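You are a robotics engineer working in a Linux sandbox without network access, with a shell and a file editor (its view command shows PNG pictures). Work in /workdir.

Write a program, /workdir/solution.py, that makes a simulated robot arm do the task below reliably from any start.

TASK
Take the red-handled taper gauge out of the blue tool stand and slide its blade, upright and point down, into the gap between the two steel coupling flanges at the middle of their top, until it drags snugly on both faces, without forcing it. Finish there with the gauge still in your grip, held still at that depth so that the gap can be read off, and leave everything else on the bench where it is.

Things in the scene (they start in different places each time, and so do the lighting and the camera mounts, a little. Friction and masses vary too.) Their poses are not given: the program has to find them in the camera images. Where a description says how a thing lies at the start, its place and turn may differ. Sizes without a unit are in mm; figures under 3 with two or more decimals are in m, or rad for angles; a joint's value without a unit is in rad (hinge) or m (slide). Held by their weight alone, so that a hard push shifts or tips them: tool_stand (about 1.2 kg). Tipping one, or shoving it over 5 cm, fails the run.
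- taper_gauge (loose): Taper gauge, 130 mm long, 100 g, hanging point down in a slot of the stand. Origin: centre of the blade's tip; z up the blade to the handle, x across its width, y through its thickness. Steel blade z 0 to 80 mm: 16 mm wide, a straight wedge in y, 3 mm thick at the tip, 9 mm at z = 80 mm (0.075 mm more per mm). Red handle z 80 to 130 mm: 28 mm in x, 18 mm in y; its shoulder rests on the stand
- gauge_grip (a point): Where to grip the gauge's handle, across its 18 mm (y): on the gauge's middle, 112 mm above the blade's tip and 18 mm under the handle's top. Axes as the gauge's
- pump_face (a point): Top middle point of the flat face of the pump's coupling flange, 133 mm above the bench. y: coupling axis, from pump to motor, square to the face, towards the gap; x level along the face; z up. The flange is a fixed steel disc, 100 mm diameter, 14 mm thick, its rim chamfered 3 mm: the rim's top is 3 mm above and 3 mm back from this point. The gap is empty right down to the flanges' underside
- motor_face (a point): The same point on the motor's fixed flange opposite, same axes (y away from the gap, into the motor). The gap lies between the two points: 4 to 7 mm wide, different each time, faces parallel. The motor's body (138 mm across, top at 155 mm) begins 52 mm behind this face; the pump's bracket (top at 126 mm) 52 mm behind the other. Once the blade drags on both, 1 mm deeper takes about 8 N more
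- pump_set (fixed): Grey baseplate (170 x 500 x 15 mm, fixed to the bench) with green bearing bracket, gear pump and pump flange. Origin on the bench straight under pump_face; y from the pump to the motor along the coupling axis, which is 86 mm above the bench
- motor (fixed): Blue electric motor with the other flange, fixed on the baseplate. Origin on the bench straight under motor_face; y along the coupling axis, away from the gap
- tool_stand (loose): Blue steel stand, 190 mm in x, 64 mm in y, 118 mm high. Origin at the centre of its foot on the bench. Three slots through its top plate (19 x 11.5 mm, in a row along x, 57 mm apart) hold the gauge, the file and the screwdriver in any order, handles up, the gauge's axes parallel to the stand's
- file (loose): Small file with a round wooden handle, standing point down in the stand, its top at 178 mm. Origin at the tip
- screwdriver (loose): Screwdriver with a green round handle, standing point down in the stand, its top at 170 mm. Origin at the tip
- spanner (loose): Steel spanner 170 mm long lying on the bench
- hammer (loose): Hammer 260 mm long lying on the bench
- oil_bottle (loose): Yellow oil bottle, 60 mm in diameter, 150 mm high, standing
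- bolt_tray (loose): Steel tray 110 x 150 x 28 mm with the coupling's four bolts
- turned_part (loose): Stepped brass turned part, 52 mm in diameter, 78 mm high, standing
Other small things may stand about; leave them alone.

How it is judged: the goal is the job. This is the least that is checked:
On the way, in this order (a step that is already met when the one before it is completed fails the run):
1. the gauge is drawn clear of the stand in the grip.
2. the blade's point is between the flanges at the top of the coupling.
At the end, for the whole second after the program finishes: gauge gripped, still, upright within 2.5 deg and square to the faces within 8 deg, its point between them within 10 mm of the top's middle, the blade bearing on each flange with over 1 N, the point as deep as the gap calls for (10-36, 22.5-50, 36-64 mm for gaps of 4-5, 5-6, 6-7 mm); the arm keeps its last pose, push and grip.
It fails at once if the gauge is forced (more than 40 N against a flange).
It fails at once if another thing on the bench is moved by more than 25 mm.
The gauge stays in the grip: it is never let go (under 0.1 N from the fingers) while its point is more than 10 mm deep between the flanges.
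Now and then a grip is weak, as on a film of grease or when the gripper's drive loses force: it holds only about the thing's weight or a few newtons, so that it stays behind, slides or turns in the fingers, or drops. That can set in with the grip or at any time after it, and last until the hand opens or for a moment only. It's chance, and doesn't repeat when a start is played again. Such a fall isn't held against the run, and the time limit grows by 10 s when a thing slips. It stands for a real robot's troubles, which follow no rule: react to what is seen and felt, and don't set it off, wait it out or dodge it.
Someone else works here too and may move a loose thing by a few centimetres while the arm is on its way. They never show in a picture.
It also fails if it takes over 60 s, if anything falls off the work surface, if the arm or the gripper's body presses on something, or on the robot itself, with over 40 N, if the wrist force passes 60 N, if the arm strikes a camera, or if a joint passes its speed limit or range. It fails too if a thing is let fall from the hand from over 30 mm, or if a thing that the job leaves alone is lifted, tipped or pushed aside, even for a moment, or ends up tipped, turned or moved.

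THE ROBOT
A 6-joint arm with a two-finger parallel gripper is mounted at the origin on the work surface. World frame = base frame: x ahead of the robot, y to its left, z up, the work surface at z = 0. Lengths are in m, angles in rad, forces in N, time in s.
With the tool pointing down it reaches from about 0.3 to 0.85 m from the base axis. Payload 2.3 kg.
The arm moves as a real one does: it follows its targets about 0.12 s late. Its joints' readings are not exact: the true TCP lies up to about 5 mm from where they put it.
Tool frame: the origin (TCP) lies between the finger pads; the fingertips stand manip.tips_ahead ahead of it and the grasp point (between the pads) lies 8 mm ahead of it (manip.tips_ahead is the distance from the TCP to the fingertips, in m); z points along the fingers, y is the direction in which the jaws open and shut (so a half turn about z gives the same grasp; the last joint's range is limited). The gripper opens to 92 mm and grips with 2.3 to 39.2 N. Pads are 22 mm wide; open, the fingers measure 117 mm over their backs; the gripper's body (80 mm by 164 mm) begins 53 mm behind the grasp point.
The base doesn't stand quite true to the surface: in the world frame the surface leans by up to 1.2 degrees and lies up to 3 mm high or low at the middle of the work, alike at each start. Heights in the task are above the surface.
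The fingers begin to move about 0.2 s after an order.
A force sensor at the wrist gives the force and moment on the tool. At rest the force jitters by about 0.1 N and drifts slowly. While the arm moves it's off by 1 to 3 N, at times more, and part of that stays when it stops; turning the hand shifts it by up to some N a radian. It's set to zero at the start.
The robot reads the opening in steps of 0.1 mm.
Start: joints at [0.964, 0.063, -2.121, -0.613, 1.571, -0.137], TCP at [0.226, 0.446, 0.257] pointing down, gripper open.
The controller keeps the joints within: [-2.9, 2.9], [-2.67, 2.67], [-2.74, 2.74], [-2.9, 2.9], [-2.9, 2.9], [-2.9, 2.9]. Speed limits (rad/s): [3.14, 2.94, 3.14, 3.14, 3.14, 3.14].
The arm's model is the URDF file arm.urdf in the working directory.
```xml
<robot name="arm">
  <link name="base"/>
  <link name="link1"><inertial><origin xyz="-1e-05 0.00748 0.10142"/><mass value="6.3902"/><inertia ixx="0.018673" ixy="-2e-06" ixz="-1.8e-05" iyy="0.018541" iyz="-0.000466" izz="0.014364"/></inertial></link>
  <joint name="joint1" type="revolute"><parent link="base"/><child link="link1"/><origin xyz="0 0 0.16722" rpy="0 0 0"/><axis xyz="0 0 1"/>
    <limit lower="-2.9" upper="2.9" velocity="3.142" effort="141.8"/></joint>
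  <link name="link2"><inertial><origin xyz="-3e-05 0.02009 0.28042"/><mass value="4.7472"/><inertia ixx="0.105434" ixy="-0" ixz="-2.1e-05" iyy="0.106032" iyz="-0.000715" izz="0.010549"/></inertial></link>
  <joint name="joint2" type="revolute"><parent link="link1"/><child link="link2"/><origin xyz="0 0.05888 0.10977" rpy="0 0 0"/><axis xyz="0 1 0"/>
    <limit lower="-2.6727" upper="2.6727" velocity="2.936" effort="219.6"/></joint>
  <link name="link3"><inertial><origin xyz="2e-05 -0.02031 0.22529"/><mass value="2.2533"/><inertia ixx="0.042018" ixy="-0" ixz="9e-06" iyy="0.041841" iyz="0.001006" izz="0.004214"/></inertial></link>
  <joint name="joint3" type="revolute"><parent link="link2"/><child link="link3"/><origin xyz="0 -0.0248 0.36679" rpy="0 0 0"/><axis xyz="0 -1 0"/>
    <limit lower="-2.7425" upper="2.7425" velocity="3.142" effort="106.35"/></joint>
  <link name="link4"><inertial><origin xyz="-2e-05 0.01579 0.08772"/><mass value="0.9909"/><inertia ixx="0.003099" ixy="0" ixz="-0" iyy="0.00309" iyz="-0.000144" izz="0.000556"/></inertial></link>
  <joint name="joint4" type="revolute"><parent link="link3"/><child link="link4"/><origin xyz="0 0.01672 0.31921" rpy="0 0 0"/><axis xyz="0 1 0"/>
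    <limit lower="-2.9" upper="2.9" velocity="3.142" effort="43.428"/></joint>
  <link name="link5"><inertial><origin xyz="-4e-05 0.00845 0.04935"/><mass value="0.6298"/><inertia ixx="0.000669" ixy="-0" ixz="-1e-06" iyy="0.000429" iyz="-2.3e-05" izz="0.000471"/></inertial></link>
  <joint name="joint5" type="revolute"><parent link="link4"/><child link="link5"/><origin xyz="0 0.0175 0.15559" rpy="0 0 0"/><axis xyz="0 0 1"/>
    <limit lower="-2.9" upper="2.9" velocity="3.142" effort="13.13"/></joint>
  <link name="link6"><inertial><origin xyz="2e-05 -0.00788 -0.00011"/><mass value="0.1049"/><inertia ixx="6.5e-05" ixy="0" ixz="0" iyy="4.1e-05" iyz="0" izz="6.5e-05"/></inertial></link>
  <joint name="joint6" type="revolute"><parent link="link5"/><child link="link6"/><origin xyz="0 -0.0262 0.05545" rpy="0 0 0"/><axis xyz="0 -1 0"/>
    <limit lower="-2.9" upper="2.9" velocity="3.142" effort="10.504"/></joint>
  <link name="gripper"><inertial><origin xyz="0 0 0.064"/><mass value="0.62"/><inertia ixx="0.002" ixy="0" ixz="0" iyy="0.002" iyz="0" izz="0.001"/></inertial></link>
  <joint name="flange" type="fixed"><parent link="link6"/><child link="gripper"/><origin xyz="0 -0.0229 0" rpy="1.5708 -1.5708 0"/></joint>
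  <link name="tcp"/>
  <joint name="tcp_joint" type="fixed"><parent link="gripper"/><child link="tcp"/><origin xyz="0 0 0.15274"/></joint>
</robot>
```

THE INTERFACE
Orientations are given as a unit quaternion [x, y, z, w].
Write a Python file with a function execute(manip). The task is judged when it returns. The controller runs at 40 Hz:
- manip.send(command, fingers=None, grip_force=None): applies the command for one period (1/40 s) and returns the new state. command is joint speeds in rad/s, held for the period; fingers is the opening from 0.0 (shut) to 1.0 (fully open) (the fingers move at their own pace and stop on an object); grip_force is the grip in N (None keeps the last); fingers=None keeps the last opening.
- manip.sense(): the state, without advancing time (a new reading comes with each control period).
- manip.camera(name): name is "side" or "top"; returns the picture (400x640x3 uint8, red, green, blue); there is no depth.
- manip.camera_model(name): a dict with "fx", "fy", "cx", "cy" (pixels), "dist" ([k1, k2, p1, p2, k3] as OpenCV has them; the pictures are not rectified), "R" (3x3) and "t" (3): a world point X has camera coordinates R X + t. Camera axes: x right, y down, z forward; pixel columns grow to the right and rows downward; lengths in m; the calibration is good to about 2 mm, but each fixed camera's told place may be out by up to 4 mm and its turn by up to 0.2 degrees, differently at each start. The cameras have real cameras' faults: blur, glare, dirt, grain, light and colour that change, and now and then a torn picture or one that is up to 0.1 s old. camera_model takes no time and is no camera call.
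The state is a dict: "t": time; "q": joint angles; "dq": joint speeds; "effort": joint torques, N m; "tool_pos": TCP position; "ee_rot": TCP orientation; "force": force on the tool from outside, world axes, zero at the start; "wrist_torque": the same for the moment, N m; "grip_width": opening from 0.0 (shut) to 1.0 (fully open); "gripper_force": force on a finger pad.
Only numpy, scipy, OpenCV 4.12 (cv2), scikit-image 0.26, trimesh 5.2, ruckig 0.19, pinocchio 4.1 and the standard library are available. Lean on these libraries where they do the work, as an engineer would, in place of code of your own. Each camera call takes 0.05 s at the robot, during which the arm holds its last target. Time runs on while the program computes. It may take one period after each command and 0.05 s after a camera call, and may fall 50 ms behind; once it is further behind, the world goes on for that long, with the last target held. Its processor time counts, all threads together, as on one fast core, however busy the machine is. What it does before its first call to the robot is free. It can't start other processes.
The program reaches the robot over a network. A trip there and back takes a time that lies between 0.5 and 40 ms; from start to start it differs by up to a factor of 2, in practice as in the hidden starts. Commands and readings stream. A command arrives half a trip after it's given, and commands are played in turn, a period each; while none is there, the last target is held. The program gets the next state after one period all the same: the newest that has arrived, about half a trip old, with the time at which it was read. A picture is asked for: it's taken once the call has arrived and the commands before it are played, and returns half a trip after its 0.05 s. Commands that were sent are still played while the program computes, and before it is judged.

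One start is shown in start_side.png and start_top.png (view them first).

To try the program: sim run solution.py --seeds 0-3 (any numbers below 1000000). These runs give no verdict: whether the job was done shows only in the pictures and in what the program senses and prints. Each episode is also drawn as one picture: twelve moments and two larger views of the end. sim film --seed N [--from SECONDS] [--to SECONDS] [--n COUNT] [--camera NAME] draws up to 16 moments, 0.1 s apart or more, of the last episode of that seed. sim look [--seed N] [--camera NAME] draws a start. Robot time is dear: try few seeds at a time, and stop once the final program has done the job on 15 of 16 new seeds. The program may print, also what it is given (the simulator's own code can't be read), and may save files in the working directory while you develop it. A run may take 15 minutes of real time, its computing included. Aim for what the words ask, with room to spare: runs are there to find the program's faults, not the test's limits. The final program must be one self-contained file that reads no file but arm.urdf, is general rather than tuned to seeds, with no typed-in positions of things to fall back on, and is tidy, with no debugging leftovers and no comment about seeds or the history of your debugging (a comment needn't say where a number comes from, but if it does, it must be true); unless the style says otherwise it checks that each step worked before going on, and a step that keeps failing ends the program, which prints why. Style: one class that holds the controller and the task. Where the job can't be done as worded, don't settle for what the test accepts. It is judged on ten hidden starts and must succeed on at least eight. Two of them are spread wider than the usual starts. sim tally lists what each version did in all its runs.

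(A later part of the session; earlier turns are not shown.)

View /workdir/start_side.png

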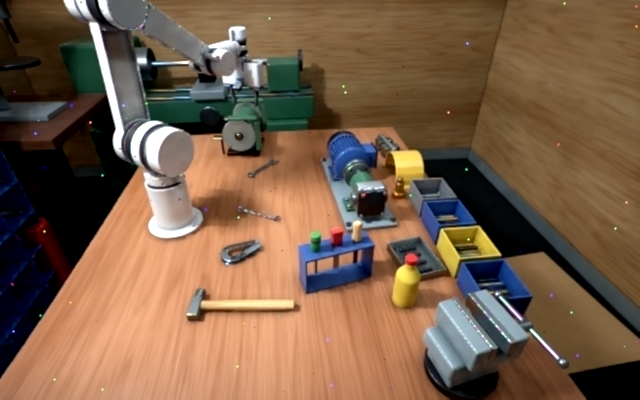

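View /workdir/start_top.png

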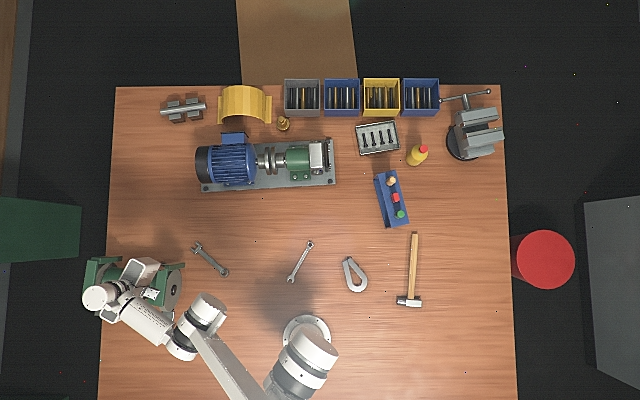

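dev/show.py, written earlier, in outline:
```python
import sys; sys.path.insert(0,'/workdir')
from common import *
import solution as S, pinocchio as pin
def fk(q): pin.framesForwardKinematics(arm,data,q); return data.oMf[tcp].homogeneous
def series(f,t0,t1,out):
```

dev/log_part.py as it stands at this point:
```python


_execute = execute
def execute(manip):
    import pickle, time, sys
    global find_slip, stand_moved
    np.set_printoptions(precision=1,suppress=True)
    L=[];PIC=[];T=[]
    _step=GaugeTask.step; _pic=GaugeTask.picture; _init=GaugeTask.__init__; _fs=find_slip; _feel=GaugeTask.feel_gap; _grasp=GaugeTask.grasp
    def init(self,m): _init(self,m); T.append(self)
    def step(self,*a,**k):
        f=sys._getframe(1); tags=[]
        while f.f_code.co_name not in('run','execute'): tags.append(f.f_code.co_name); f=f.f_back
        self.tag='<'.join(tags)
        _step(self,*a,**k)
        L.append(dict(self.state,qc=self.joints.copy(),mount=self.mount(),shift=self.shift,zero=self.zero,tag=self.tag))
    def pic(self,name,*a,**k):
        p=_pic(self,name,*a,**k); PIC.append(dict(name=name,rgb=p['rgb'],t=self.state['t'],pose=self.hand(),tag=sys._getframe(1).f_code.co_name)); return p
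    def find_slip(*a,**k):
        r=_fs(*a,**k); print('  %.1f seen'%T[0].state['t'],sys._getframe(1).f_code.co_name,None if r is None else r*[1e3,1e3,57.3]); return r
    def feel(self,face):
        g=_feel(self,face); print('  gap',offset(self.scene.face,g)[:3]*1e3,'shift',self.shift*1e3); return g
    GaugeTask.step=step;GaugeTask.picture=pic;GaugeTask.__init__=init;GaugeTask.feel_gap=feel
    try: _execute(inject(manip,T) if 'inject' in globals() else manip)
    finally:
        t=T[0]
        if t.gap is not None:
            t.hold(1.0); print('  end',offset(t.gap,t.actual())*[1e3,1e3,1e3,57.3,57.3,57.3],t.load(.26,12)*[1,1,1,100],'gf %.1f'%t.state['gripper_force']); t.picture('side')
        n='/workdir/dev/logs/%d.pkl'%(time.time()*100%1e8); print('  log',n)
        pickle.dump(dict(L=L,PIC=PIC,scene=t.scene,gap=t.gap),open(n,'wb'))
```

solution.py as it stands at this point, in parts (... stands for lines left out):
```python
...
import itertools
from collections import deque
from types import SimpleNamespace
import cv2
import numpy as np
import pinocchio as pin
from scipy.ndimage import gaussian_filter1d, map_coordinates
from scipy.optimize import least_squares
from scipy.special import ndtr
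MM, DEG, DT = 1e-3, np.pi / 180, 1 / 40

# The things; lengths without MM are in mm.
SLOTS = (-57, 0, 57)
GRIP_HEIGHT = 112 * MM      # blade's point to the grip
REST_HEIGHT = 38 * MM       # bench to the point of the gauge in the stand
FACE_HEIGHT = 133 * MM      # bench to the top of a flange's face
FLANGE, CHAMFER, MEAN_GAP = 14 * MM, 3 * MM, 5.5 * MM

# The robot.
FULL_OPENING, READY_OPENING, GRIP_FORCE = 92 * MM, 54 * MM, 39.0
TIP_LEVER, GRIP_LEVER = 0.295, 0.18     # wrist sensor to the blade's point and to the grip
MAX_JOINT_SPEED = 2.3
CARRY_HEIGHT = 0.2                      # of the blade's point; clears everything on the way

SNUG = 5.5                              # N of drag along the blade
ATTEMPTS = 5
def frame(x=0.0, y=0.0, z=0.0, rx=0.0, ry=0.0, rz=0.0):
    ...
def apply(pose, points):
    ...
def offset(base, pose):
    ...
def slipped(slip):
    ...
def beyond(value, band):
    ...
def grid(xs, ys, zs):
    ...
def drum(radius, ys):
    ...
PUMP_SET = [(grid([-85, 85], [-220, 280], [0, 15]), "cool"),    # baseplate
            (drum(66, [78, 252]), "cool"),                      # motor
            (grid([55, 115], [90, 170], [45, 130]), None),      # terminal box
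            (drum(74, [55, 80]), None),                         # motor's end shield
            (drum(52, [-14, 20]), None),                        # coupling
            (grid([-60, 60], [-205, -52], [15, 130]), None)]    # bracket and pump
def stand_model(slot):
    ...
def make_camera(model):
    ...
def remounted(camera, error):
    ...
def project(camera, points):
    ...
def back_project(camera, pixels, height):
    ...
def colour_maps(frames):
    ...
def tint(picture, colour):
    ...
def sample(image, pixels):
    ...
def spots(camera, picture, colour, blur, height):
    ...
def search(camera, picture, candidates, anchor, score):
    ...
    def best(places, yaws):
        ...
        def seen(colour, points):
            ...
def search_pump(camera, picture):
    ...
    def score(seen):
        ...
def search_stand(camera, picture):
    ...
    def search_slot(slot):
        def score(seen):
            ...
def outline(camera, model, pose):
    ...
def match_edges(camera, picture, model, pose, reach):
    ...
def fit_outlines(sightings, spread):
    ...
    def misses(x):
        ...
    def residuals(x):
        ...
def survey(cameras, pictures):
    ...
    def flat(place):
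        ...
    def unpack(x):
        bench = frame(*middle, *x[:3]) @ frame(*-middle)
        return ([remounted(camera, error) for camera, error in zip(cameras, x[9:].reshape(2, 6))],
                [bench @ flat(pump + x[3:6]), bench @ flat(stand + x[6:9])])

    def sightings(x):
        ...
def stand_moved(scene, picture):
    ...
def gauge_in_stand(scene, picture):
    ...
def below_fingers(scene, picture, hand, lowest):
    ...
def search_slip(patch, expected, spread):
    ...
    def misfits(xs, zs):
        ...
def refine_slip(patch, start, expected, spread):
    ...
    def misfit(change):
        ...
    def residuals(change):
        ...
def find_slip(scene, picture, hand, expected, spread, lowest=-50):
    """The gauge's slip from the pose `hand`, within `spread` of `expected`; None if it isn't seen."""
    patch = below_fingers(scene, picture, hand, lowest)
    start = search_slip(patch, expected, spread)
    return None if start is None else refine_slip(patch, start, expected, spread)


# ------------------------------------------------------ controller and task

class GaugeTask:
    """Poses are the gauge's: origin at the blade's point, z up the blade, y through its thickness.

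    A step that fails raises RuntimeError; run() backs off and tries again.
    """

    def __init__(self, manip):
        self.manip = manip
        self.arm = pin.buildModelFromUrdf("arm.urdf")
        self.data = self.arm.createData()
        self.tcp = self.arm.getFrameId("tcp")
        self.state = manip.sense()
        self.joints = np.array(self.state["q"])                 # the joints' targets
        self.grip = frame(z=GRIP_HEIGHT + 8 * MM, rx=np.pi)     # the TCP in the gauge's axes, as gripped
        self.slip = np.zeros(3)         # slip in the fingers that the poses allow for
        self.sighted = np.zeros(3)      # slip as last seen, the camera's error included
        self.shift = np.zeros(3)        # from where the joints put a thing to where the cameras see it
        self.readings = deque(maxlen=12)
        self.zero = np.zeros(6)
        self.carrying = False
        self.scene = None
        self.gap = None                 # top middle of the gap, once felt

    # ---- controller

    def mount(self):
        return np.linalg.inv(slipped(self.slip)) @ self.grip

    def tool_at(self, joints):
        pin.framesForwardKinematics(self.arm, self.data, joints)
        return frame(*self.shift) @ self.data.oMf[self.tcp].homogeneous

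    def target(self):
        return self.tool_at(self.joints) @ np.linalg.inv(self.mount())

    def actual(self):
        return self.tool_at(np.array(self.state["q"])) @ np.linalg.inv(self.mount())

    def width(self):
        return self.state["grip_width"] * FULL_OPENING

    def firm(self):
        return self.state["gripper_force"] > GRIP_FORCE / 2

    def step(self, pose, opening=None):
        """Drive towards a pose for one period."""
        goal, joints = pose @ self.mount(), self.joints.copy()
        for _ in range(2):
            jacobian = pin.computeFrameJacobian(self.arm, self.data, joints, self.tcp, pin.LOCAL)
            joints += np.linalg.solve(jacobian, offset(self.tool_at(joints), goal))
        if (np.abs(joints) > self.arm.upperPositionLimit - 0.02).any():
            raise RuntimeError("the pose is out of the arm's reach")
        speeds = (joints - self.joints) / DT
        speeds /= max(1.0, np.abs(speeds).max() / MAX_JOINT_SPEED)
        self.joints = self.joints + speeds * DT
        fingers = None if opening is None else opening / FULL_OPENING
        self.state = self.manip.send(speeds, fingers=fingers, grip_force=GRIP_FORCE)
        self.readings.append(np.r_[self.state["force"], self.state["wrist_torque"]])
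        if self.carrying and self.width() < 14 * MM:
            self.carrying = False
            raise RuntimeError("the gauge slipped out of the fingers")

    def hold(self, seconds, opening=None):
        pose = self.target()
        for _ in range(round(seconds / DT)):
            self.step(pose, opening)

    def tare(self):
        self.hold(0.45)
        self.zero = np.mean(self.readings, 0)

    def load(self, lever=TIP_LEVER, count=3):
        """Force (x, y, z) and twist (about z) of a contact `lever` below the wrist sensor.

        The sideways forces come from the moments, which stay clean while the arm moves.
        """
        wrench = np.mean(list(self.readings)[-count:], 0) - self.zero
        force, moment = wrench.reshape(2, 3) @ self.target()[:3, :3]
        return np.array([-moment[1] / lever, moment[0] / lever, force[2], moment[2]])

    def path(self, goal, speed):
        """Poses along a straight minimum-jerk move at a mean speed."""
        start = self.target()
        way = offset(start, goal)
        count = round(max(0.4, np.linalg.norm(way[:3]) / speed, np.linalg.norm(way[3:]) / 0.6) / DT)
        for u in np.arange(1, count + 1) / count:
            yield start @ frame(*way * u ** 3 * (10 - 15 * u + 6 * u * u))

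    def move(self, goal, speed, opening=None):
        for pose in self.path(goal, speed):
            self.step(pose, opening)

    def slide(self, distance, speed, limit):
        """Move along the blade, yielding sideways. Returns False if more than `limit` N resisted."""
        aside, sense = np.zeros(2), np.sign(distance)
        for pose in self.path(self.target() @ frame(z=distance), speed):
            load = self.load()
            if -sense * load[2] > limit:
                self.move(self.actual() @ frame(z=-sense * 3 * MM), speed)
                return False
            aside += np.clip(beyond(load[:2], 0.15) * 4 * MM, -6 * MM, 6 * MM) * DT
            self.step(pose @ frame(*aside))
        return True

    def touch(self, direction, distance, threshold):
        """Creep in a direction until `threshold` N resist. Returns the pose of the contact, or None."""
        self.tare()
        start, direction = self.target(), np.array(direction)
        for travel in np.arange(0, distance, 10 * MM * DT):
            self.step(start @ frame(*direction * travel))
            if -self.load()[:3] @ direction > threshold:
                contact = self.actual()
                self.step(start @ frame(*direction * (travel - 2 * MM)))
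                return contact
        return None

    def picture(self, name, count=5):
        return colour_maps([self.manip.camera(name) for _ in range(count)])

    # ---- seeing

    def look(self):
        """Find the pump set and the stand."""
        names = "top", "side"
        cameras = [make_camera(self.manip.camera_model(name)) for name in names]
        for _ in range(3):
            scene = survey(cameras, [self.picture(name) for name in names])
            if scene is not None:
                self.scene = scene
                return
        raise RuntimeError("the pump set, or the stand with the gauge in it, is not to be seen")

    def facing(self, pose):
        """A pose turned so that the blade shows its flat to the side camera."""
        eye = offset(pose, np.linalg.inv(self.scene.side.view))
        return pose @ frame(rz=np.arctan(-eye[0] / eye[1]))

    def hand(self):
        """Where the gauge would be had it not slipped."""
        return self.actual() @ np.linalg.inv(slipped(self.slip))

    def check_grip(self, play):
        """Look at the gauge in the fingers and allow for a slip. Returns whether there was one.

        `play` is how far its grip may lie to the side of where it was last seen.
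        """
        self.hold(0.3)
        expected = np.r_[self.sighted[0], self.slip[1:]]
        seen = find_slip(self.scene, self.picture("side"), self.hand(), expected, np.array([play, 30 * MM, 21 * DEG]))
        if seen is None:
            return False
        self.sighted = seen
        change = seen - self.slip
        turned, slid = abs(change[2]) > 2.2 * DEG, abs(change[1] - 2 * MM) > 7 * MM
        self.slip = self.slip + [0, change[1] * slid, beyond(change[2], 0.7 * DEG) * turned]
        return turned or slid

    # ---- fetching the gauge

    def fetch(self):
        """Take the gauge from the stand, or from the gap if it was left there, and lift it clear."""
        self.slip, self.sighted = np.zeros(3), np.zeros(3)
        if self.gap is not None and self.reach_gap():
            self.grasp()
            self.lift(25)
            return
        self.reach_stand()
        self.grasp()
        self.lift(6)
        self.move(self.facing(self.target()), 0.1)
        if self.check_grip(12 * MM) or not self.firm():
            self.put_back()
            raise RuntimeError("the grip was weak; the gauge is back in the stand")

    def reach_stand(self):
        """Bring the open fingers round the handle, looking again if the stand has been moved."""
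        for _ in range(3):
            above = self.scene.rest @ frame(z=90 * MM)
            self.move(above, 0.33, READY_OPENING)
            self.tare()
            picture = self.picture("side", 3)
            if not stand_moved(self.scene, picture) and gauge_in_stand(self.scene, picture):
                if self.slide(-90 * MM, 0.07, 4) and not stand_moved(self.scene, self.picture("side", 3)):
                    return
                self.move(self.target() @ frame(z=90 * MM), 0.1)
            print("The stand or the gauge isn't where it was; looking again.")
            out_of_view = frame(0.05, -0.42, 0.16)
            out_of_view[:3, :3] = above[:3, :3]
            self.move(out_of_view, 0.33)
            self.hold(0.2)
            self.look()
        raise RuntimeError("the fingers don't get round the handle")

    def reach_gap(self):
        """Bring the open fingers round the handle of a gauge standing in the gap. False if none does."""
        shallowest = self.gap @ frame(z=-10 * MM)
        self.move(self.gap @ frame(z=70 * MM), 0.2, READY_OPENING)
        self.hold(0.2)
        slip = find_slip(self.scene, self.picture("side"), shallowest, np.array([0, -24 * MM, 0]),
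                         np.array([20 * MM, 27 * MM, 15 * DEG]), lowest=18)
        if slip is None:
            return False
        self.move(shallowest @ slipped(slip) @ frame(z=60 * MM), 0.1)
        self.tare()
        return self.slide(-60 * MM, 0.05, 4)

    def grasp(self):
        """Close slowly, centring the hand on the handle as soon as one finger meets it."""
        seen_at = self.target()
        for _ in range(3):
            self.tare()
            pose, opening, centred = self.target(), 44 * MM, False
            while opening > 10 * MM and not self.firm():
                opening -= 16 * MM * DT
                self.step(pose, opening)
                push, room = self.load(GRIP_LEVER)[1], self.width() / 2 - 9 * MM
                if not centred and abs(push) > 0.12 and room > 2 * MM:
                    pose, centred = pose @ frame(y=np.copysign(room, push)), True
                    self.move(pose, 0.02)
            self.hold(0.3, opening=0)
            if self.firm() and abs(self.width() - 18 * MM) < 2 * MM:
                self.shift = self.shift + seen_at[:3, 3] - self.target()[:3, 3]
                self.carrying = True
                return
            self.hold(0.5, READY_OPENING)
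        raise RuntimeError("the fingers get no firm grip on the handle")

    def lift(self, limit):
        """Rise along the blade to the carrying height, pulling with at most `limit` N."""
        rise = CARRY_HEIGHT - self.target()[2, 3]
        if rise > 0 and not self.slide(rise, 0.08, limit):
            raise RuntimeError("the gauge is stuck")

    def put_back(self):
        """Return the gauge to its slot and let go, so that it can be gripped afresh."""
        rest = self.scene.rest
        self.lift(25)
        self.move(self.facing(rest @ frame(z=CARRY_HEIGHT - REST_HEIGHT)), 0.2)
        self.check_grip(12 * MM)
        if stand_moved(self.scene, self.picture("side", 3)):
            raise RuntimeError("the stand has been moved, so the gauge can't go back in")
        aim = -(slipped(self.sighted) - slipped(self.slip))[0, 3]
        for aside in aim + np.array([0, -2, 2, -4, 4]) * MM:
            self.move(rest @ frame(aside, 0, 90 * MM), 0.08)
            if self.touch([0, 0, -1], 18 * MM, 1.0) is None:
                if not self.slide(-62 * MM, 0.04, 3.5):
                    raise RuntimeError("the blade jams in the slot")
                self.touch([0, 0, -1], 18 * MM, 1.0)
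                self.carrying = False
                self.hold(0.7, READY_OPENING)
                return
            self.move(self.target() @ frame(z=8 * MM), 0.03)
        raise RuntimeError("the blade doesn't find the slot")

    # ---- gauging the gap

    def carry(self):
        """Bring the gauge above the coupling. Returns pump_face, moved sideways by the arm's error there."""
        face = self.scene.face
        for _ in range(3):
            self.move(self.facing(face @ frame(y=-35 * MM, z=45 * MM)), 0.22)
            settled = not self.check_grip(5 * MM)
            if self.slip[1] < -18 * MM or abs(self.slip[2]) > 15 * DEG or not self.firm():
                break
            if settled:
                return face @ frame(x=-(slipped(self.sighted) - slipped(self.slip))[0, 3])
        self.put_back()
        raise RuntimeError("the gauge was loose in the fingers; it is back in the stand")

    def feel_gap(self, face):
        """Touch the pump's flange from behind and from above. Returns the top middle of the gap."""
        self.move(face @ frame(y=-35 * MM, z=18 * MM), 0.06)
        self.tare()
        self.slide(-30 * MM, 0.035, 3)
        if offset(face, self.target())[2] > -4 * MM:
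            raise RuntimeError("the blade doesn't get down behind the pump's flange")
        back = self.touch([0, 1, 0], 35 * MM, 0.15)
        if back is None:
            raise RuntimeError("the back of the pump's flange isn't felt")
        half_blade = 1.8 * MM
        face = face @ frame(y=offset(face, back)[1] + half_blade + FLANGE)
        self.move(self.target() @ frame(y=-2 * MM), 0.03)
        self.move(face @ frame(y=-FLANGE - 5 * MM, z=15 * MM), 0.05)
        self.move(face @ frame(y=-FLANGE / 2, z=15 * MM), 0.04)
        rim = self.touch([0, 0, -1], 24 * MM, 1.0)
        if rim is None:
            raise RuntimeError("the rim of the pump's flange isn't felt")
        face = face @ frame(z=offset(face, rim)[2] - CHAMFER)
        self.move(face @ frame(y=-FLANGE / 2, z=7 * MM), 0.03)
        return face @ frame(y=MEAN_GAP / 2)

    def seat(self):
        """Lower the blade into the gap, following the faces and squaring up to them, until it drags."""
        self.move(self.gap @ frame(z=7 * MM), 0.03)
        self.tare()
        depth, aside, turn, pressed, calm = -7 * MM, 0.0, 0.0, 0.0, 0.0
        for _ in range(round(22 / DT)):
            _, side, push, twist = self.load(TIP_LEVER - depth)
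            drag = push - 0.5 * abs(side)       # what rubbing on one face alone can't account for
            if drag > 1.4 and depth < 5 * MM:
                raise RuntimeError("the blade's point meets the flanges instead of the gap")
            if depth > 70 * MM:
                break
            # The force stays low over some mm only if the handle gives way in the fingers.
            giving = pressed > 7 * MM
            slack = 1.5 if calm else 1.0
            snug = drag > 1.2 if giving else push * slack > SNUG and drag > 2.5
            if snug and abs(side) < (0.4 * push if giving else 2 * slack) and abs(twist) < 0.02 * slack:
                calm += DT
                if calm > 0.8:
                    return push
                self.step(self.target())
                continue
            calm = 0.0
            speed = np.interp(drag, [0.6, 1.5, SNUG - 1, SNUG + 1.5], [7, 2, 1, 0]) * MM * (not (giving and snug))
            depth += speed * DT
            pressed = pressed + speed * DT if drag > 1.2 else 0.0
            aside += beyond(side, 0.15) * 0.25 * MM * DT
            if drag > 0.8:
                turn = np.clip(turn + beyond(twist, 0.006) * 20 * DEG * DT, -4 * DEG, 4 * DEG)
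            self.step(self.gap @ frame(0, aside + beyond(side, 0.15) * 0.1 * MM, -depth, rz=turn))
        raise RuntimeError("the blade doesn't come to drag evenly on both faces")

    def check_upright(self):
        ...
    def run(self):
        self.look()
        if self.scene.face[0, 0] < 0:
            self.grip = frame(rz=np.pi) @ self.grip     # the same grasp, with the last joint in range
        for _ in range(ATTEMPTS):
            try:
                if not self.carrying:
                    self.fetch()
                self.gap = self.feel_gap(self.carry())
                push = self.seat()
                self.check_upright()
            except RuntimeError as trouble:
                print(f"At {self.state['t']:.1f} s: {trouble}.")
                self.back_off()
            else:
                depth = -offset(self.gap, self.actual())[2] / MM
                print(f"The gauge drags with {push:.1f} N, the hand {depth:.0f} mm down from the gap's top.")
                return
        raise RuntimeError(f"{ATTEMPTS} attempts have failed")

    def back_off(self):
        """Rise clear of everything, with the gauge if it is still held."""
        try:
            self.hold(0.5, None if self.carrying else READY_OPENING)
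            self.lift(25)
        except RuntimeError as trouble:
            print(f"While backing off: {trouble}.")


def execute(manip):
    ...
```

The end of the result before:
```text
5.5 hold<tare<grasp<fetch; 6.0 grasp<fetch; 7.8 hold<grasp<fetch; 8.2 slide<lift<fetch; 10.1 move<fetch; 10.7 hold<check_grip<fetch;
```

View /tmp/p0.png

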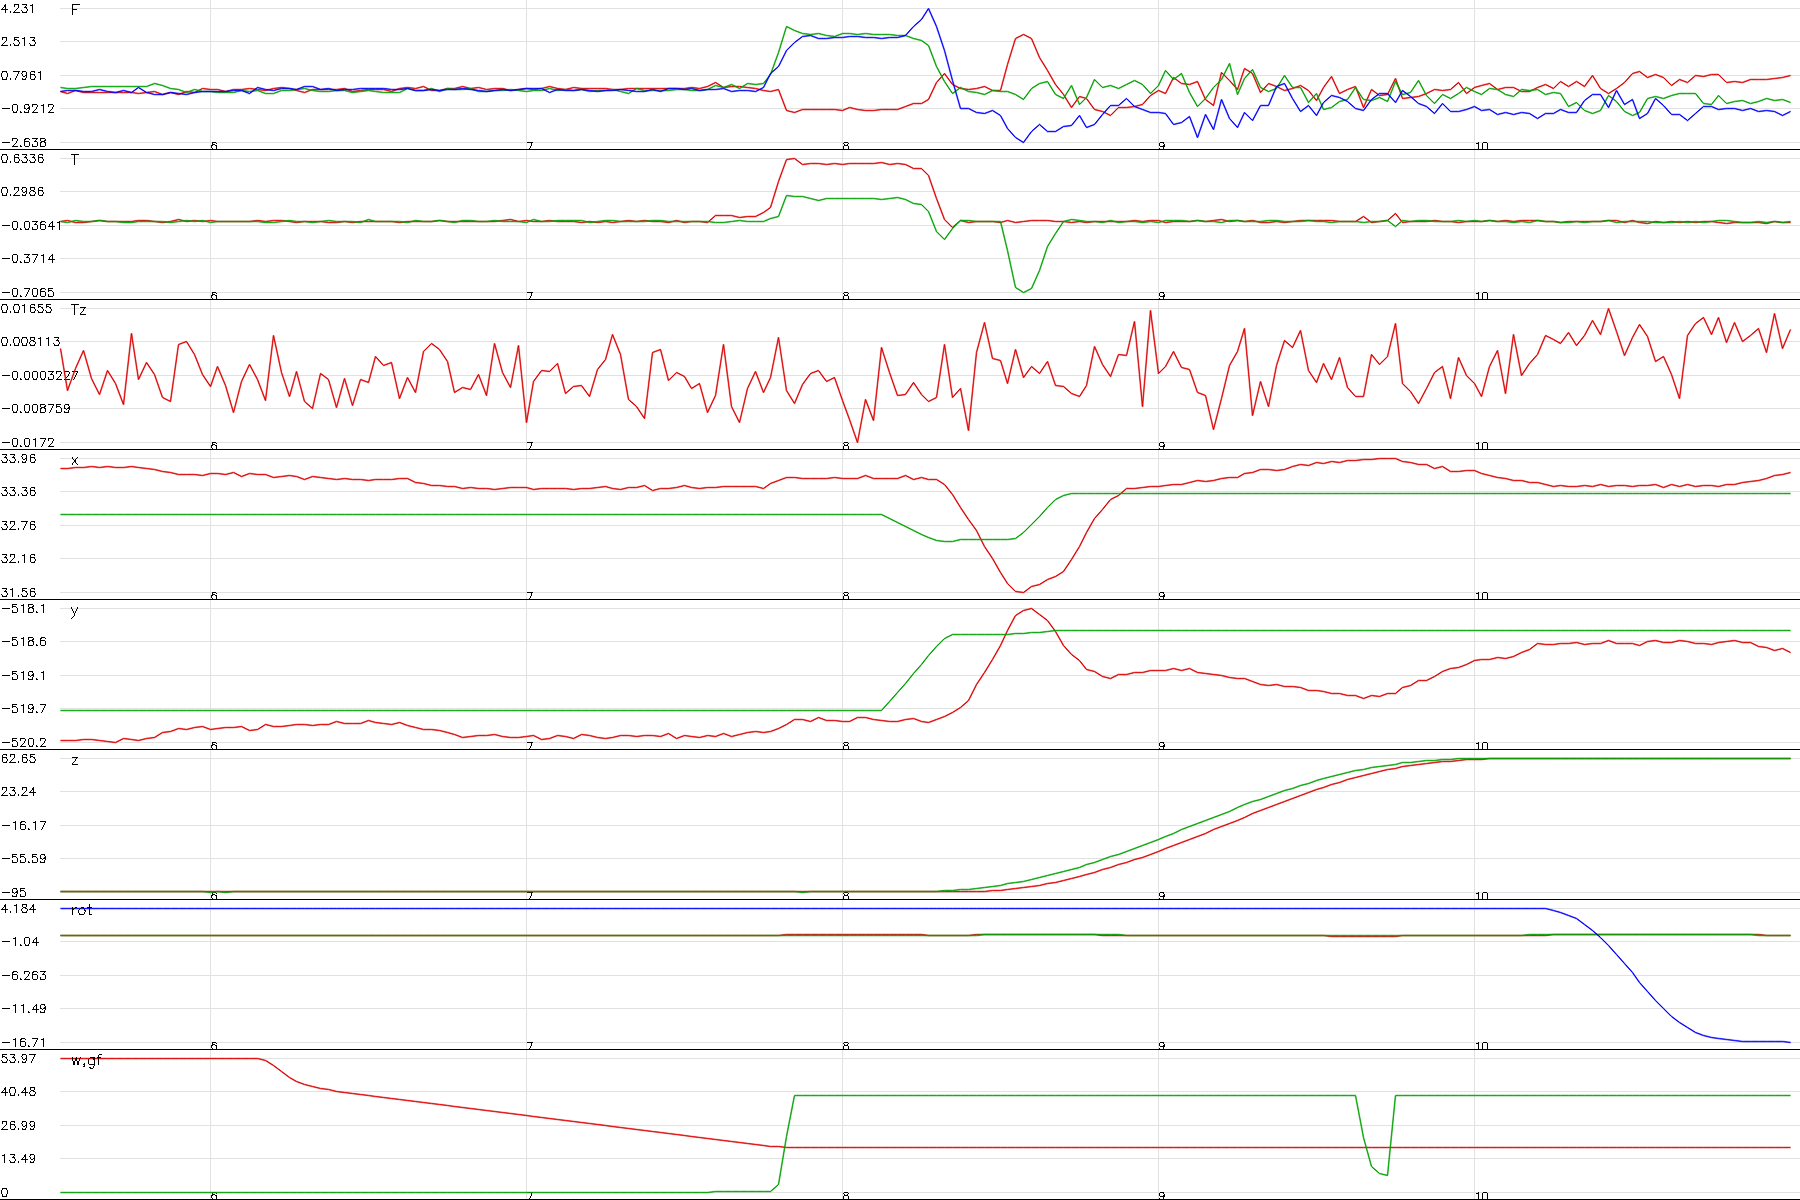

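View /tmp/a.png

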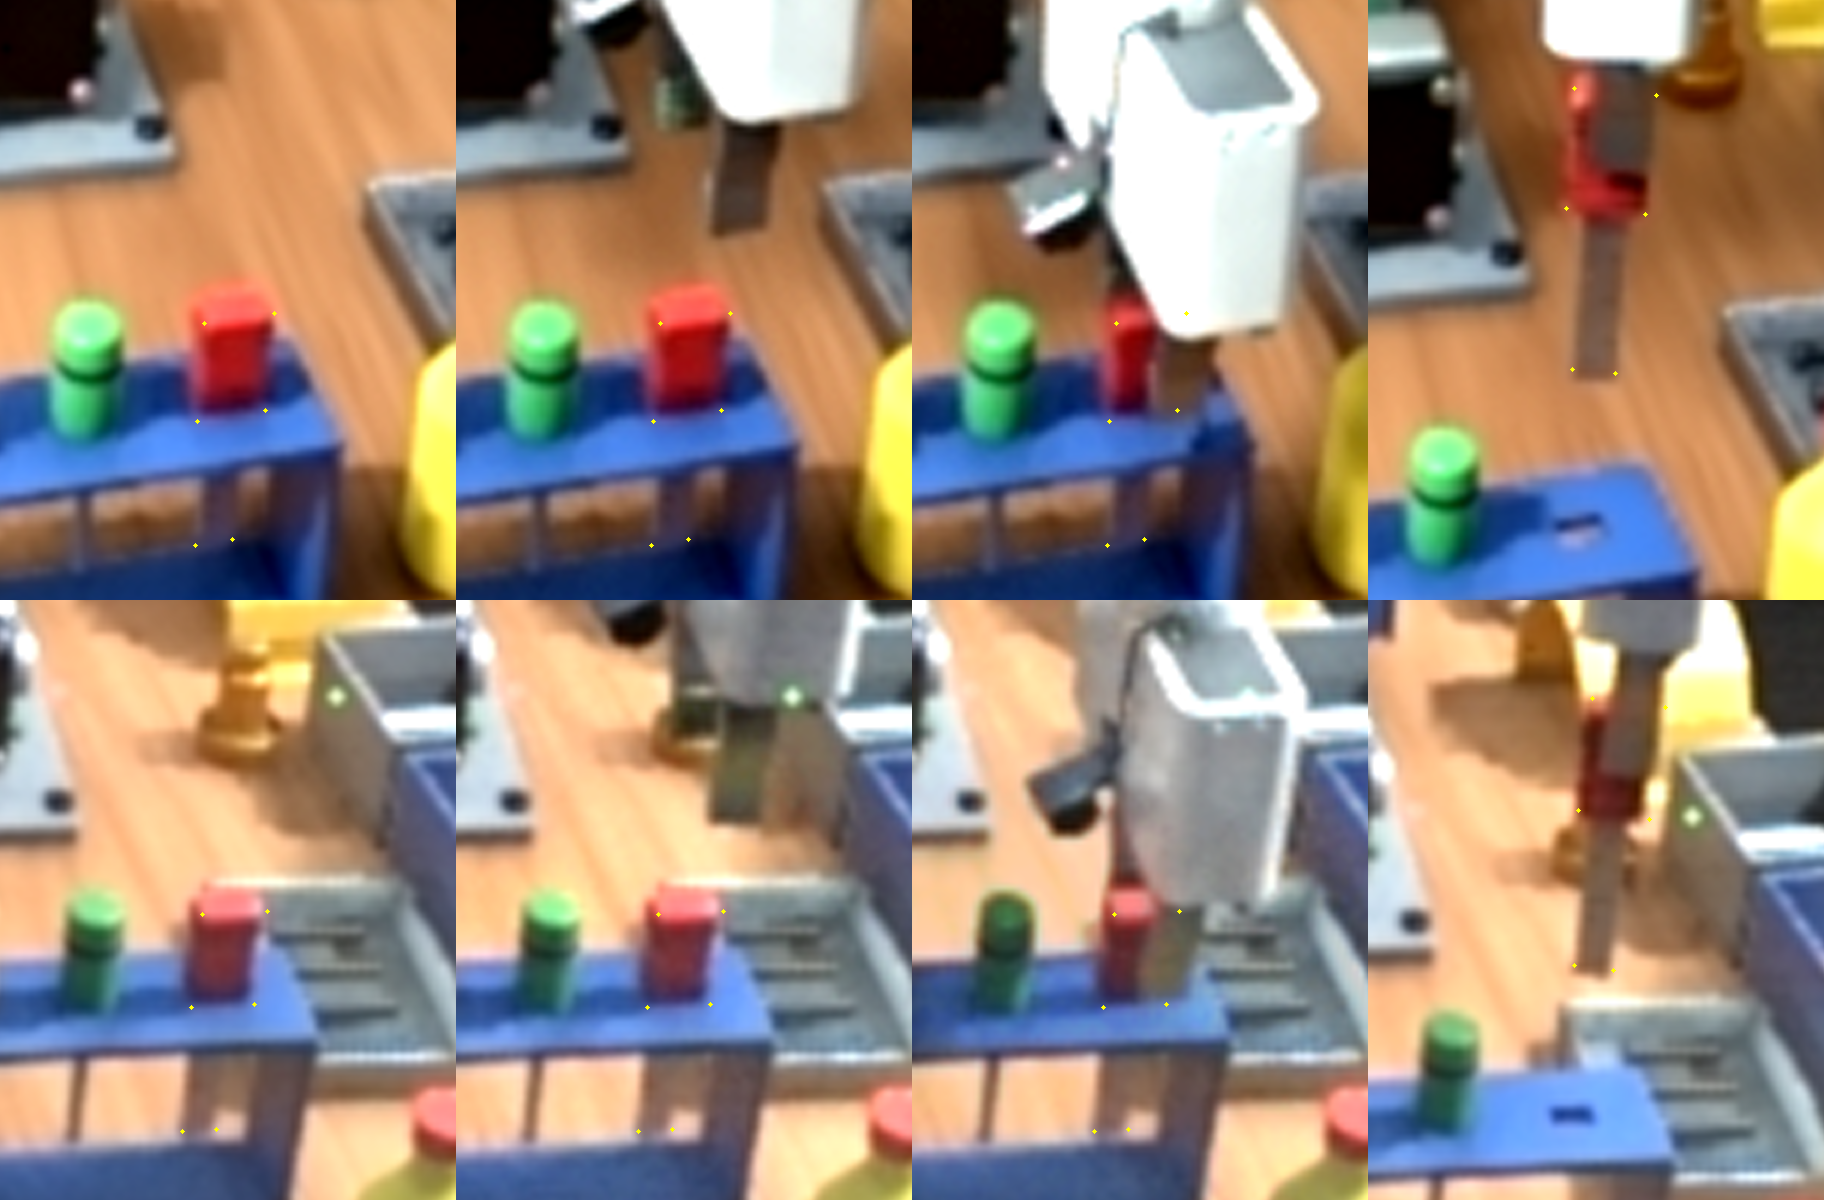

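```bash
cd /workdir/dev; cat > scan.py <<'E'
from show import *
for f in sys.argv[1:]:
    D=pickle.load(open(f,'rb'));L=D['L'];g=lambda k:np.array([l[k] for l in L]);t=g('t');gf=g('gripper_force');w=g('grip_width')*92
    i0=np.argmax(gf>35);weak=[(round(t[i],2),round(gf[i],1)) for i in range(i0,len(t)) if gf[i]<33 and w[i]<19 and w[i]>14]
    T=np.array([((np.r_[l['force'],l['wrist_torque']]-l['zero']).reshape(2,3)@(fk(l['qc'])@np.linalg.inv(l['mount']))[:3,:3]).ravel() for l in L])
    m=(t>t[i0]-.5)&(t<t[i0]+2.2)
    print(f[-12:],'stand side load x %.1f y %.1f'%(np.abs(T[m,4]).max()/.21,np.abs(T[m,3]).max()/.21),'peak Fz late %.1f Fy %.1f'%(T[t>t[i0]+7,2].max(),np.abs(T[t>t[i0]+7,3]).max()/.28) if (t>t[i0]+7).any() else '','weak',[tuple(map(float,x)) for x in weak[:6]],len(weak))
E
python scan.py old/*.pkl old3/*.pkl logs/*.pkl
```

```text
21976644.pkl stand side load x 0.1 y 0.2 peak Fz late 4.9 Fy 3.4 weak [] 0
21977026.pkl stand side load x 0.2 y 0.3 peak Fz late 5.2 Fy 3.9 weak [] 0
21977320.pkl stand side load x 0.3 y 0.4 peak Fz late 4.5 Fy 4.7 weak [] 0
22027447.pkl stand side load x 0.2 y 2.2 peak Fz late 6.8 Fy 1.8 weak [] 0
22027774.pkl stand side load x 0.1 y 0.3 peak Fz late 6.0 Fy 2.0 weak [] 0
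22027775.pkl stand side load x 1.0 y 0.9 peak Fz late 6.4 Fy 1.5 weak [] 0
22027954.pkl stand side load x 0.7 y 1.3 peak Fz late 6.2 Fy 2.2 weak [] 0
22031972.pkl stand side load x 0.2 y 0.4 peak Fz late 6.2 Fy 2.2 weak [] 0
22032277.pkl stand side load x 0.9 y 2.1 peak Fz late 6.4 Fy 2.1 weak [] 0
22032443.pkl stand side load x 0.2 y 0.4 peak Fz late 6.6 Fy 1.9 weak [] 0
22033031.pkl stand side load x 0.2 y 0.3 peak Fz late 6.1 Fy 2.4 weak [] 0
22103616.pkl stand side load x 3.4 y 3.0 peak Fz late 6.4 Fy 1.8 weak [(9.65, 21.9), (9.68, 10.2), (9.7, 7.5), (9.72, 6.8)] 4
22104038.pkl stand side load x 0.2 y 0.3 peak Fz late 6.2 Fy 2.3 weak [] 0
22104078.pkl stand side load x 0.2 y 2.6 peak Fz late 6.4 Fy 2.5 weak [] 0
22104206.pkl stand side load x 0.2 y 0.3 peak Fz late 6.5 Fy 2.4 weak [] 0
22108497.pkl stand side load x 0.3 y 0.5 peak Fz late 6.6 Fy 1.9 weak [] 0
22108644.pkl stand side load x 0.2 y 0.2 peak Fz late 6.3 Fy 2.0 weak [] 0
22108686.pkl stand side load x 0.5 y 2.3 peak Fz late 6.2 Fy 1.9 weak [] 0
22108880.pkl stand side load x 0.2 y 0.2 peak Fz late 6.4 Fy 2.3 weak [(10.18, 21.9), (10.2, 11.6), (10.22, 9.3)] 3
```

```bash
cd /workdir; python - <<'E'
s=open('solution.py').read()
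def rep(a,b):
    global s
    assert s.count(a)==1,a
    s=s.replace(a,b)
rep('''        bench = frame(*middle, *x[:3]) @ frame(*-middle)
''','''        lean = x[1:3] / max(1.0, np.linalg.norm(x[1:3]) / MAX_LEAN)
        bench = frame(*middle, x[0], *lean) @ frame(*-middle)
''')
rep('''MEAN_GAP = 14 * MM, 3 * MM, 5.5 * MM
''','''MEAN_GAP = 14 * MM, 3 * MM, 5.5 * MM
MAX_LEAN = 1.2 * DEG        # of the bench against the robot's base
''')
rep("* 4 * MM, -6 * MM, 6 * MM)","* 2 * MM, -5 * MM, 5 * MM)")
rep("abs(change[1] - 2 * MM) > 7 * MM","not -5 * MM < change[1] < 10 * MM")
rep('''        return turned or slid
''','''        return turned or slid

    def aside(self):
        """How far the blade's point was last seen beside the place where the poses put it."""
        return slipped(self.sighted)[0, 3] - slipped(self.slip)[0, 3]

    def present(self, pose, play):
        """Show the gauge to the side camera at a pose; put it back in the stand unless it sits well."""
        for _ in range(2):
            self.move(self.facing(pose), 0.22)
            slipping = self.check_grip(play)
            if self.slip[1] < -18 * MM or abs(self.slip[2]) > 15 * DEG:
                break
            if self.firm() and not slipping:
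                return
        self.put_back()
        raise RuntimeError("the gauge was loose in the fingers and is back in the stand")
''')
rep('''        self.grasp()
        self.lift(6)
        self.move(self.facing(self.target()), 0.1)
        if self.check_grip(12 * MM) or not self.firm():
            self.put_back()
            raise RuntimeError("the grip was weak; the gauge is back in the stand")
''','''        self.grasp()
        self.slide(3 * MM, 0.006, 6)        # the joints reverse unevenly, and the slot is narrow
        self.lift(6)
        self.present(self.target(), 12 * MM)
''')
rep('''            while opening > 10 * MM and not self.firm():
                opening -= 16 * MM * DT
                self.step(pose, opening)
                push, room = self.load(GRIP_LEVER)[1], self.width() / 2 - 9 * MM
                if not centred and abs(push) > 0.12 and room > 2 * MM:
                    pose, centred = pose @ frame(y=np.copysign(room, push)), True
                    self.move(pose, 0.02)
''','''            while opening > 14 * MM and not self.firm():
                opening -= (18 if opening > 25 * MM else 7) * MM * DT
                self.step(pose, opening)
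                push, room = self.load(GRIP_LEVER)[1], self.width() / 2 - 9 * MM
                if not centred and abs(push) > 0.12 and room > 0.5 * MM:
                    pose, centred = pose @ frame(y=np.copysign(room, push)), True
                    opening = self.width()
                    self.move(pose, 0.02, opening)
                    self.hold(0.15)
''')
rep('''        aim = -(slipped(self.sighted) - slipped(self.slip))[0, 3]
        for aside in aim + np.array([0, -2, 2, -4, 4]) * MM:''','''        for aside in np.array([0, -2, 2, -4, 4]) * MM - self.aside() / 2:''')
a=s.index("    def carry(self):");b=s.index("    def feel_gap")
s=s[:a]+s[b:]
rep('''    def feel_gap(self, face):
        """Touch the pump's flange from behind and from above. Returns the top middle of the gap."""
        self.move(face @ frame(y=-35 * MM, z=18 * MM), 0.06)
        self.tare()
        self.slide(-30 * MM, 0.035, 3)
''','''    def feel_gap(self):
        """Touch the pump's flange from behind and from above. Returns the top middle of the gap."""
        self.present(self.scene.face @ frame(y=-35 * MM, z=45 * MM), 5 * MM)
        face = self.scene.face @ frame(x=-self.aside())
        self.move(face @ frame(y=-35 * MM, z=20 * MM), 0.06)
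        self.tare()
        self.slide(-32 * MM, 0.035, 3)
''')
rep("z=15 * MM), 0.05)","z=18 * MM), 0.05)");rep("z=15 * MM), 0.04)","z=18 * MM), 0.04)");rep("24 * MM, 1.0)","28 * MM, 1.0)")
rep("self.feel_gap(self.carry())","self.feel_gap()")
open('solution.py','w').write(s)
l=open('dev/log_part.py').read().replace("def feel(self,face):","def feel(self):").replace("_feel(self,face)","_feel(self)")
open('dev/log_part.py','w').write(l)
E
cat > dev/inject_part.py <<'E'


def inject(manip,T):
    """Development only: stands between the program and the robot and fakes a fault."""
    class P:
        on=None; done=False; n=0
        def __getattr__(s,k): return getattr(manip,k)
        def send(s,c,fingers=None,grip_force=None):
            t=T[0]; tag=t.tag; now=t.state['t']
            if s.on is None and TRIGGER(t,tag): s.on=now; print('  inject',MODE,'at',now)
            if s.on is not None and not s.done:
                s.n+=1
                if fingers is not None and fingers>.3: s.done=True
                elif MODE in('weak','grease'): grip_force=2.3
                elif MODE=='open':
                    fingers=19.5/92 if s.n<=N else 0; s.done=s.n>N
                elif MODE=='turn':
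                    t.grip=slipped([0,0,N*DEG])@t.grip; s.done=True
            st=manip.send(c,fingers=fingers,grip_force=grip_force)
            if MODE=='grease' and s.on is not None and not s.done and st['gripper_force']>1: st=dict(st,gripper_force=39.)
            return st
    if MODE=='moved':
        _look=GaugeTask.look
        def look(self):
            first=self.scene is None; _look(self)
            if first:
                sc=self.scene; d=frame(*N); uv=project(sc.side,(d@sc.rest)[:3,3])-project(sc.side,sc.rest[:3,3])
                sc.rest=d@sc.rest; sc.stand=d@sc.stand
                sc.backdrop={k:np.roll(v,np.rint(uv[::-1]).astype(int),(0,1)) for k,v in sc.backdrop.items()}
        GaugeTask.look=look
    return P()
E
cat > dev/inj.sh <<'E'
#!/bin/bash
# name seeds mode N trigger
cd /workdir; (cat solution.py dev/inject_part.py; echo "MODE='$3'; N=$4; TRIGGER=lambda t,tag: $5"; cat dev/log_part.py) > dev/inj_$1.py
echo "=== $1"; sim run dev/inj_$1.py --seeds $2 | grep -v "printed\|^[0-9]* run"
E
chmod +x dev/inj.sh; mkdir -p dev/old4; mv dev/logs/* dev/old4
dev/inj.sh stay 20 open 40 "tag=='slide<fetch'" > /tmp/1 &
dev/inj.sh weak 22 weak 0 "tag=='slide<lift<fetch'" > /tmp/2 &
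dev/inj.sh grease 24 grease 0 "tag=='slide<lift<fetch'" > /tmp/3 &
dev/inj.sh moved 5 moved "(.01,.025)" "False" > /tmp/4 &
wait; cat /tmp/[1-4]; cd dev; python scan.py logs/*
```

```text
=== stay
seed 20: ran (41.15 s, 0.23 s of it while the program computed)
  peaks (forces smoothed over 0.04 s; joint_speed as a share of its limit): {'wrist_N': 5.22, 'joint_speed': 0.52}
      inject open at 9.3333
    At 10.6 s: the gauge slipped out of the fingers.
      21.2 seen check_grip [ 0.2 -1.1  0.6]
      24.0 seen check_grip [-2.1  0.7  0.9]
      gap [ 3.8 -2.3  0.8] shift [ 0.1 -1.7  0. ]
      38.2 seen check_upright [-2.   0.3  0.7]
    The gauge drags with 6.0 N, the hand 20 mm down from the gap's top.
      end [  1.   -0.5 -20.2   0.   -0.1   0.1] [ 0.1 -0.5  6.   0.9] gf 39.0
      log /workdir/dev/logs/22130208.pkl
seed 20 drawn, picture: /workdir/pics/film_43_20.png
=== weak
seed 22: ran (59.82 s, 0.31 s of it while the program computed)
  peaks (forces smoothed over 0.04 s; joint_speed as a share of its limit): {'wrist_N': 5.3, 'joint_speed': 0.5}
      inject weak at 9.925
      12.8 seen check_grip [-0.9  1.9  0.9]
      13.8 seen check_grip [-0.9  1.7  0.9]
      15.1 seen check_grip [-1.1  2.1  0.8]
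    At 22.6 s: the gauge was loose in the fingers and is back in the stand.
      33.9 seen check_grip [0.2 1.6 0.7]
      37.1 seen check_grip [-0.4  4.3  1.4]
      gap [ 3.2 -3.5 -1.1] shift [-0.   0.5 -0. ]
      56.8 seen check_upright [-0.4  5.9  1.9]
    The gauge drags with 6.2 N, the hand 57 mm down from the gap's top.
      end [  1.1   1.1 -56.9   0.   -0.1   0.3] [0.1 0.4 6.2 0.9] gf 39.0
      log /workdir/dev/logs/22131669.pkl
seed 22 drawn, picture: /workdir/pics/film_42_22.png
=== grease
seed 24: ran (42.14 s, 0.24 s of it while the program computed)
  peaks (forces smoothed over 0.04 s; joint_speed as a share of its limit): {'wrist_N': 4.35, 'joint_speed': 0.67}
      inject grease at 9.525
      12.2 seen check_grip [-2.5  1.1 -0.1]
      14.8 seen check_grip [-2.1  3.7  1. ]
      gap [ 4.1 -1.   0.6] shift [-0.2  1.7 -0. ]
      39.2 seen check_upright [-2.1  8.5  0.2]
    The gauge drags with 5.1 N, the hand 46 mm down from the gap's top.
      end [  0.7   0.2 -46.4   0.   -0.1   0.1] [0.2 0.  5.1 0.1] gf 39.0
      log /workdir/dev/logs/22130627.pkl
seed 24 drawn, picture: /workdir/pics/film_40_24.png
=== moved
seed 5: ran (35.82 s, 0.47 s of it while the program computed)
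  peaks (forces smoothed over 0.04 s; joint_speed as a share of its limit): {'wrist_N': 5.09, 'joint_speed': 0.5}
    The stand or the gauge isn't where it was; looking again.
      16.9 seen check_grip [-1.7  3.1  0.8]
      18.7 seen check_grip [-0.9  2.4  0.8]
      gap [ 2.4 -1.   0.3] shift [-0.2  0.7 -0. ]
      32.9 seen check_upright [-0.9  4.2  1.4]
    The gauge drags with 6.4 N, the hand 18 mm down from the gap's top.
      end [  0.9  -0.7 -18.2   0.   -0.1   0.3] [ 0.4 -0.3  6.4  0.4] gf 39.0
      log /workdir/dev/logs/22129908.pkl
seed 5 drawn, picture: /workdir/pics/film_41_5.png
22129908.pkl stand side load x 0.3 y 0.3 peak Fz late 6.5 Fy 1.7 weak [] 0
22130208.pkl stand side load x 0.1 y 0.3 peak Fz late 6.2 Fy 1.6 weak [(9.56, 0.0), (9.58, 0.0), (10.56, 0.0), (10.58, 0.0), (10.61, 0.0), (10.98, 0.0)] 17
22130627.pkl stand side load x 0.2 y 0.5 peak Fz late 5.5 Fy 0.7 weak [] 0
22131669.pkl stand side load x 0.2 y 0.3 peak Fz late 6.3 Fy 2.5 weak [(9.95, 2.3), (9.98, 2.3), (10.0, 2.3), (10.02, 2.3), (10.05, 2.3), (10.07, 2.3)] 453
```

```bash
cd /workdir; python - <<'E'
s=open('solution.py').read()
def rep(a,b):
    global s
    assert s.count(a)==1,a
    s=s.replace(a,b)
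rep('''at a pose; put it back in the stand unless it sits well."""''','''at a pose; grip it afresh unless it sits well."""''')
rep('''        self.put_back()
        raise RuntimeError("the gauge was loose in the fingers and is back in the stand")
''','''        self.put_back()
        self.draw()
        raise RuntimeError("the gauge was loose in the fingers and has been gripped afresh")
''')
rep('''        self.reach_stand()
        self.grasp()
        self.slide(3 * MM, 0.006, 6)        # the joints reverse unevenly, and the slot is narrow
        self.lift(6)
        self.present(self.target(), 12 * MM)
''','''        self.reach_stand()
        self.draw()
        self.present(self.target(), 12 * MM)
''')
rep('''    def lift(self, limit):''','''    def draw(self):
        """Grip the gauge in the stand and draw it out."""
        self.grasp()
        self.slide(3 * MM, 0.006, 6)        # the joints reverse unevenly, and the slot is narrow
        self.lift(6)

    def lift(self, limit):''')
a=s.index("    def put_back(self):");b=s.index("    # ---- gauging the gap")
s=s[:a]+'''    def put_back(self):
        """Return the gauge to its slot and open the fingers round it."""
        rest = self.scene.rest
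        if np.linalg.norm(offset(rest, self.target())[:2]) > 50 * MM:
            self.lift(6)
            self.move(self.facing(rest @ frame(z=CARRY_HEIGHT - REST_HEIGHT)), 0.25)
            self.check_grip(5 * MM)
        if stand_moved(self.scene, self.picture("side", 3)):
            raise RuntimeError("the stand has been moved, so the gauge can't go back in")
        for aside in np.array([0, -2, 2, -4, 4]) * MM - self.aside() / 2:
            self.move(rest @ frame(aside, 0, 90 * MM), 0.1)
            if self.touch([0, 0, -1], 17 * MM, 1.0) is None:
                break
            self.move(self.target() @ frame(z=8 * MM), 0.03)
        else:
            raise RuntimeError("the blade doesn't find the slot")
        self.slide(-70 * MM, 0.05, 3.5)
        if offset(rest, self.target())[2] > 20 * MM:
            raise RuntimeError("the blade jams in the slot")
        self.carrying = False
        self.hold(0.5, READY_OPENING)
        self.slip, self.sighted = np.zeros(3), np.zeros(3)
        self.move(rest, 0.04)

'''+s[b:]
rep("[7, 2, 1, 0]) * MM","[9, 2, 1, 0]) * MM")
rep("self.hold(0.5, None if self.carrying else READY_OPENING)","self.hold(0.3, None if self.carrying else READY_OPENING)")
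open('solution.py','w').write(s)
E
mv dev/logs/* dev/old4
dev/inj.sh weakpump 22 weak 0 "tag=='move<present<feel_gap'" > /tmp/1 &
dev/inj.sh turn 23 turn 6 "tag=='move<present<feel_gap'" > /tmp/2 &
dev/inj.sh dropgap 21 open 30 "tag=='seat' and offset(t.gap,t.target())[2]<-.008" > /tmp/3 &
dev/inj.sh slide 25 open 2 "tag=='move<present<feel_gap'" > /tmp/4 &
wait; cat /tmp/[1-4]; cd dev; python scan.py logs/*
```

```text
=== weakpump
seed 22: ran (36.37 s, 0.25 s of it while the program computed)
  peaks (forces smoothed over 0.04 s; joint_speed as a share of its limit): {'wrist_N': 5.39, 'joint_speed': 0.5}
      12.8 seen check_grip [-1.1  1.8  0.7]
      16.0 seen check_grip [-2.1  4.5  1.3]
      gap [ 4.7 -3.8 -1.2] shift [-0.   0.5 -0. ]
      33.5 seen check_upright [-2.1  6.1  1.4]
    The gauge drags with 6.3 N, the hand 57 mm down from the gap's top.
      end [  1.1   1.2 -56.9   0.   -0.2   0.3] [0.1 0.4 6.3 2. ] gf 39.0
      log /workdir/dev/logs/22139630.pkl
seed 22 drawn, picture: /workdir/pics/film_47_22.png
=== turn
seed 23: ran (37.32 s, 0.23 s of it while the program computed)
  peaks (forces smoothed over 0.04 s; joint_speed as a share of its limit): {'wrist_N': 5.41, 'joint_speed': 0.47}
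      15.9 seen check_grip [-0.8 -4.3 -0.8]
      18.1 seen check_grip [-1.7 -3.5 -1. ]
      gap [-0.1 -1.   7.8] shift [-0.1 -1.5  0. ]
      34.4 seen check_upright [-1.7  0.8 -1.3]
    The gauge drags with 6.3 N, the hand 51 mm down from the gap's top.
      end [  1.1   1.1 -51.3   0.   -0.1   0.4] [-0.1  0.3  6.3  1.4] gf 39.0
      log /workdir/dev/logs/22139961.pkl
seed 23 drawn, picture: /workdir/pics/film_45_23.png
=== dropgap
seed 21: stopped at 60.00 s: out of time (60.0 s, 0.26 s of it while the program computed)
  peaks (forces smoothed over 0.04 s; joint_speed as a share of its limit): {'wrist_N': 3.83, 'joint_speed': 0.47}
      12.4 seen check_grip [-1.   1.5 -0.5]
      15.1 seen check_grip [0.1 3.1 0.9]
      gap [ 1.7 -1.4 -0.5] shift [ 0.6  3.3 -0.1]
      inject open at 25.775
    At 26.8 s: the gauge slipped out of the fingers.
      28.8 seen reach_gap [1.4 0.4 1.7]
    At 42.7 s: the fingers get no firm grip on the handle.
      44.6 seen reach_gap [ -0.8 -13.    0.4]
    At 58.4 s: the fingers get no firm grip on the handle.
seed 21 drawn, picture: /workdir/pics/film_44_21.png
=== slide
seed 25: ran (31.73 s, 0.21 s of it while the program computed)
  peaks (forces smoothed over 0.04 s; joint_speed as a share of its limit): {'wrist_N': 5.44, 'joint_speed': 0.57}
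      12.6 seen check_grip [-2.2  2.2  0. ]
      14.8 seen check_grip [-1.7  4.   0.4]
      gap [ 2.6 -0.8  1.9] shift [-0.6  3.4 -0.1]
      28.8 seen check_upright [-1.8  1.6  0.2]
    The gauge drags with 6.3 N, the hand 25 mm down from the gap's top.
      end [  1.1  -0.3 -25.1  -0.   -0.2   0.2] [-0.  -0.4  6.3  1.1] gf 38.9
      log /workdir/dev/logs/22139322.pkl
seed 25 drawn, picture: /workdir/pics/film_46_25.png
22139322.pkl stand side load x 0.2 y 0.5 peak Fz late 6.4 Fy 1.9 weak [] 0
22139630.pkl stand side load x 0.3 y 0.3 peak Fz late 6.6 Fy 2.9 weak [] 0
22139961.pkl stand side load x 0.1 y 0.3 peak Fz late 6.4 Fy 2.7 weak [(9.08, 16.5), (9.11, 9.8), (9.13, 8.2), (9.16, 7.7), (9.18, 7.5), (9.21, 7.5)] 28
```

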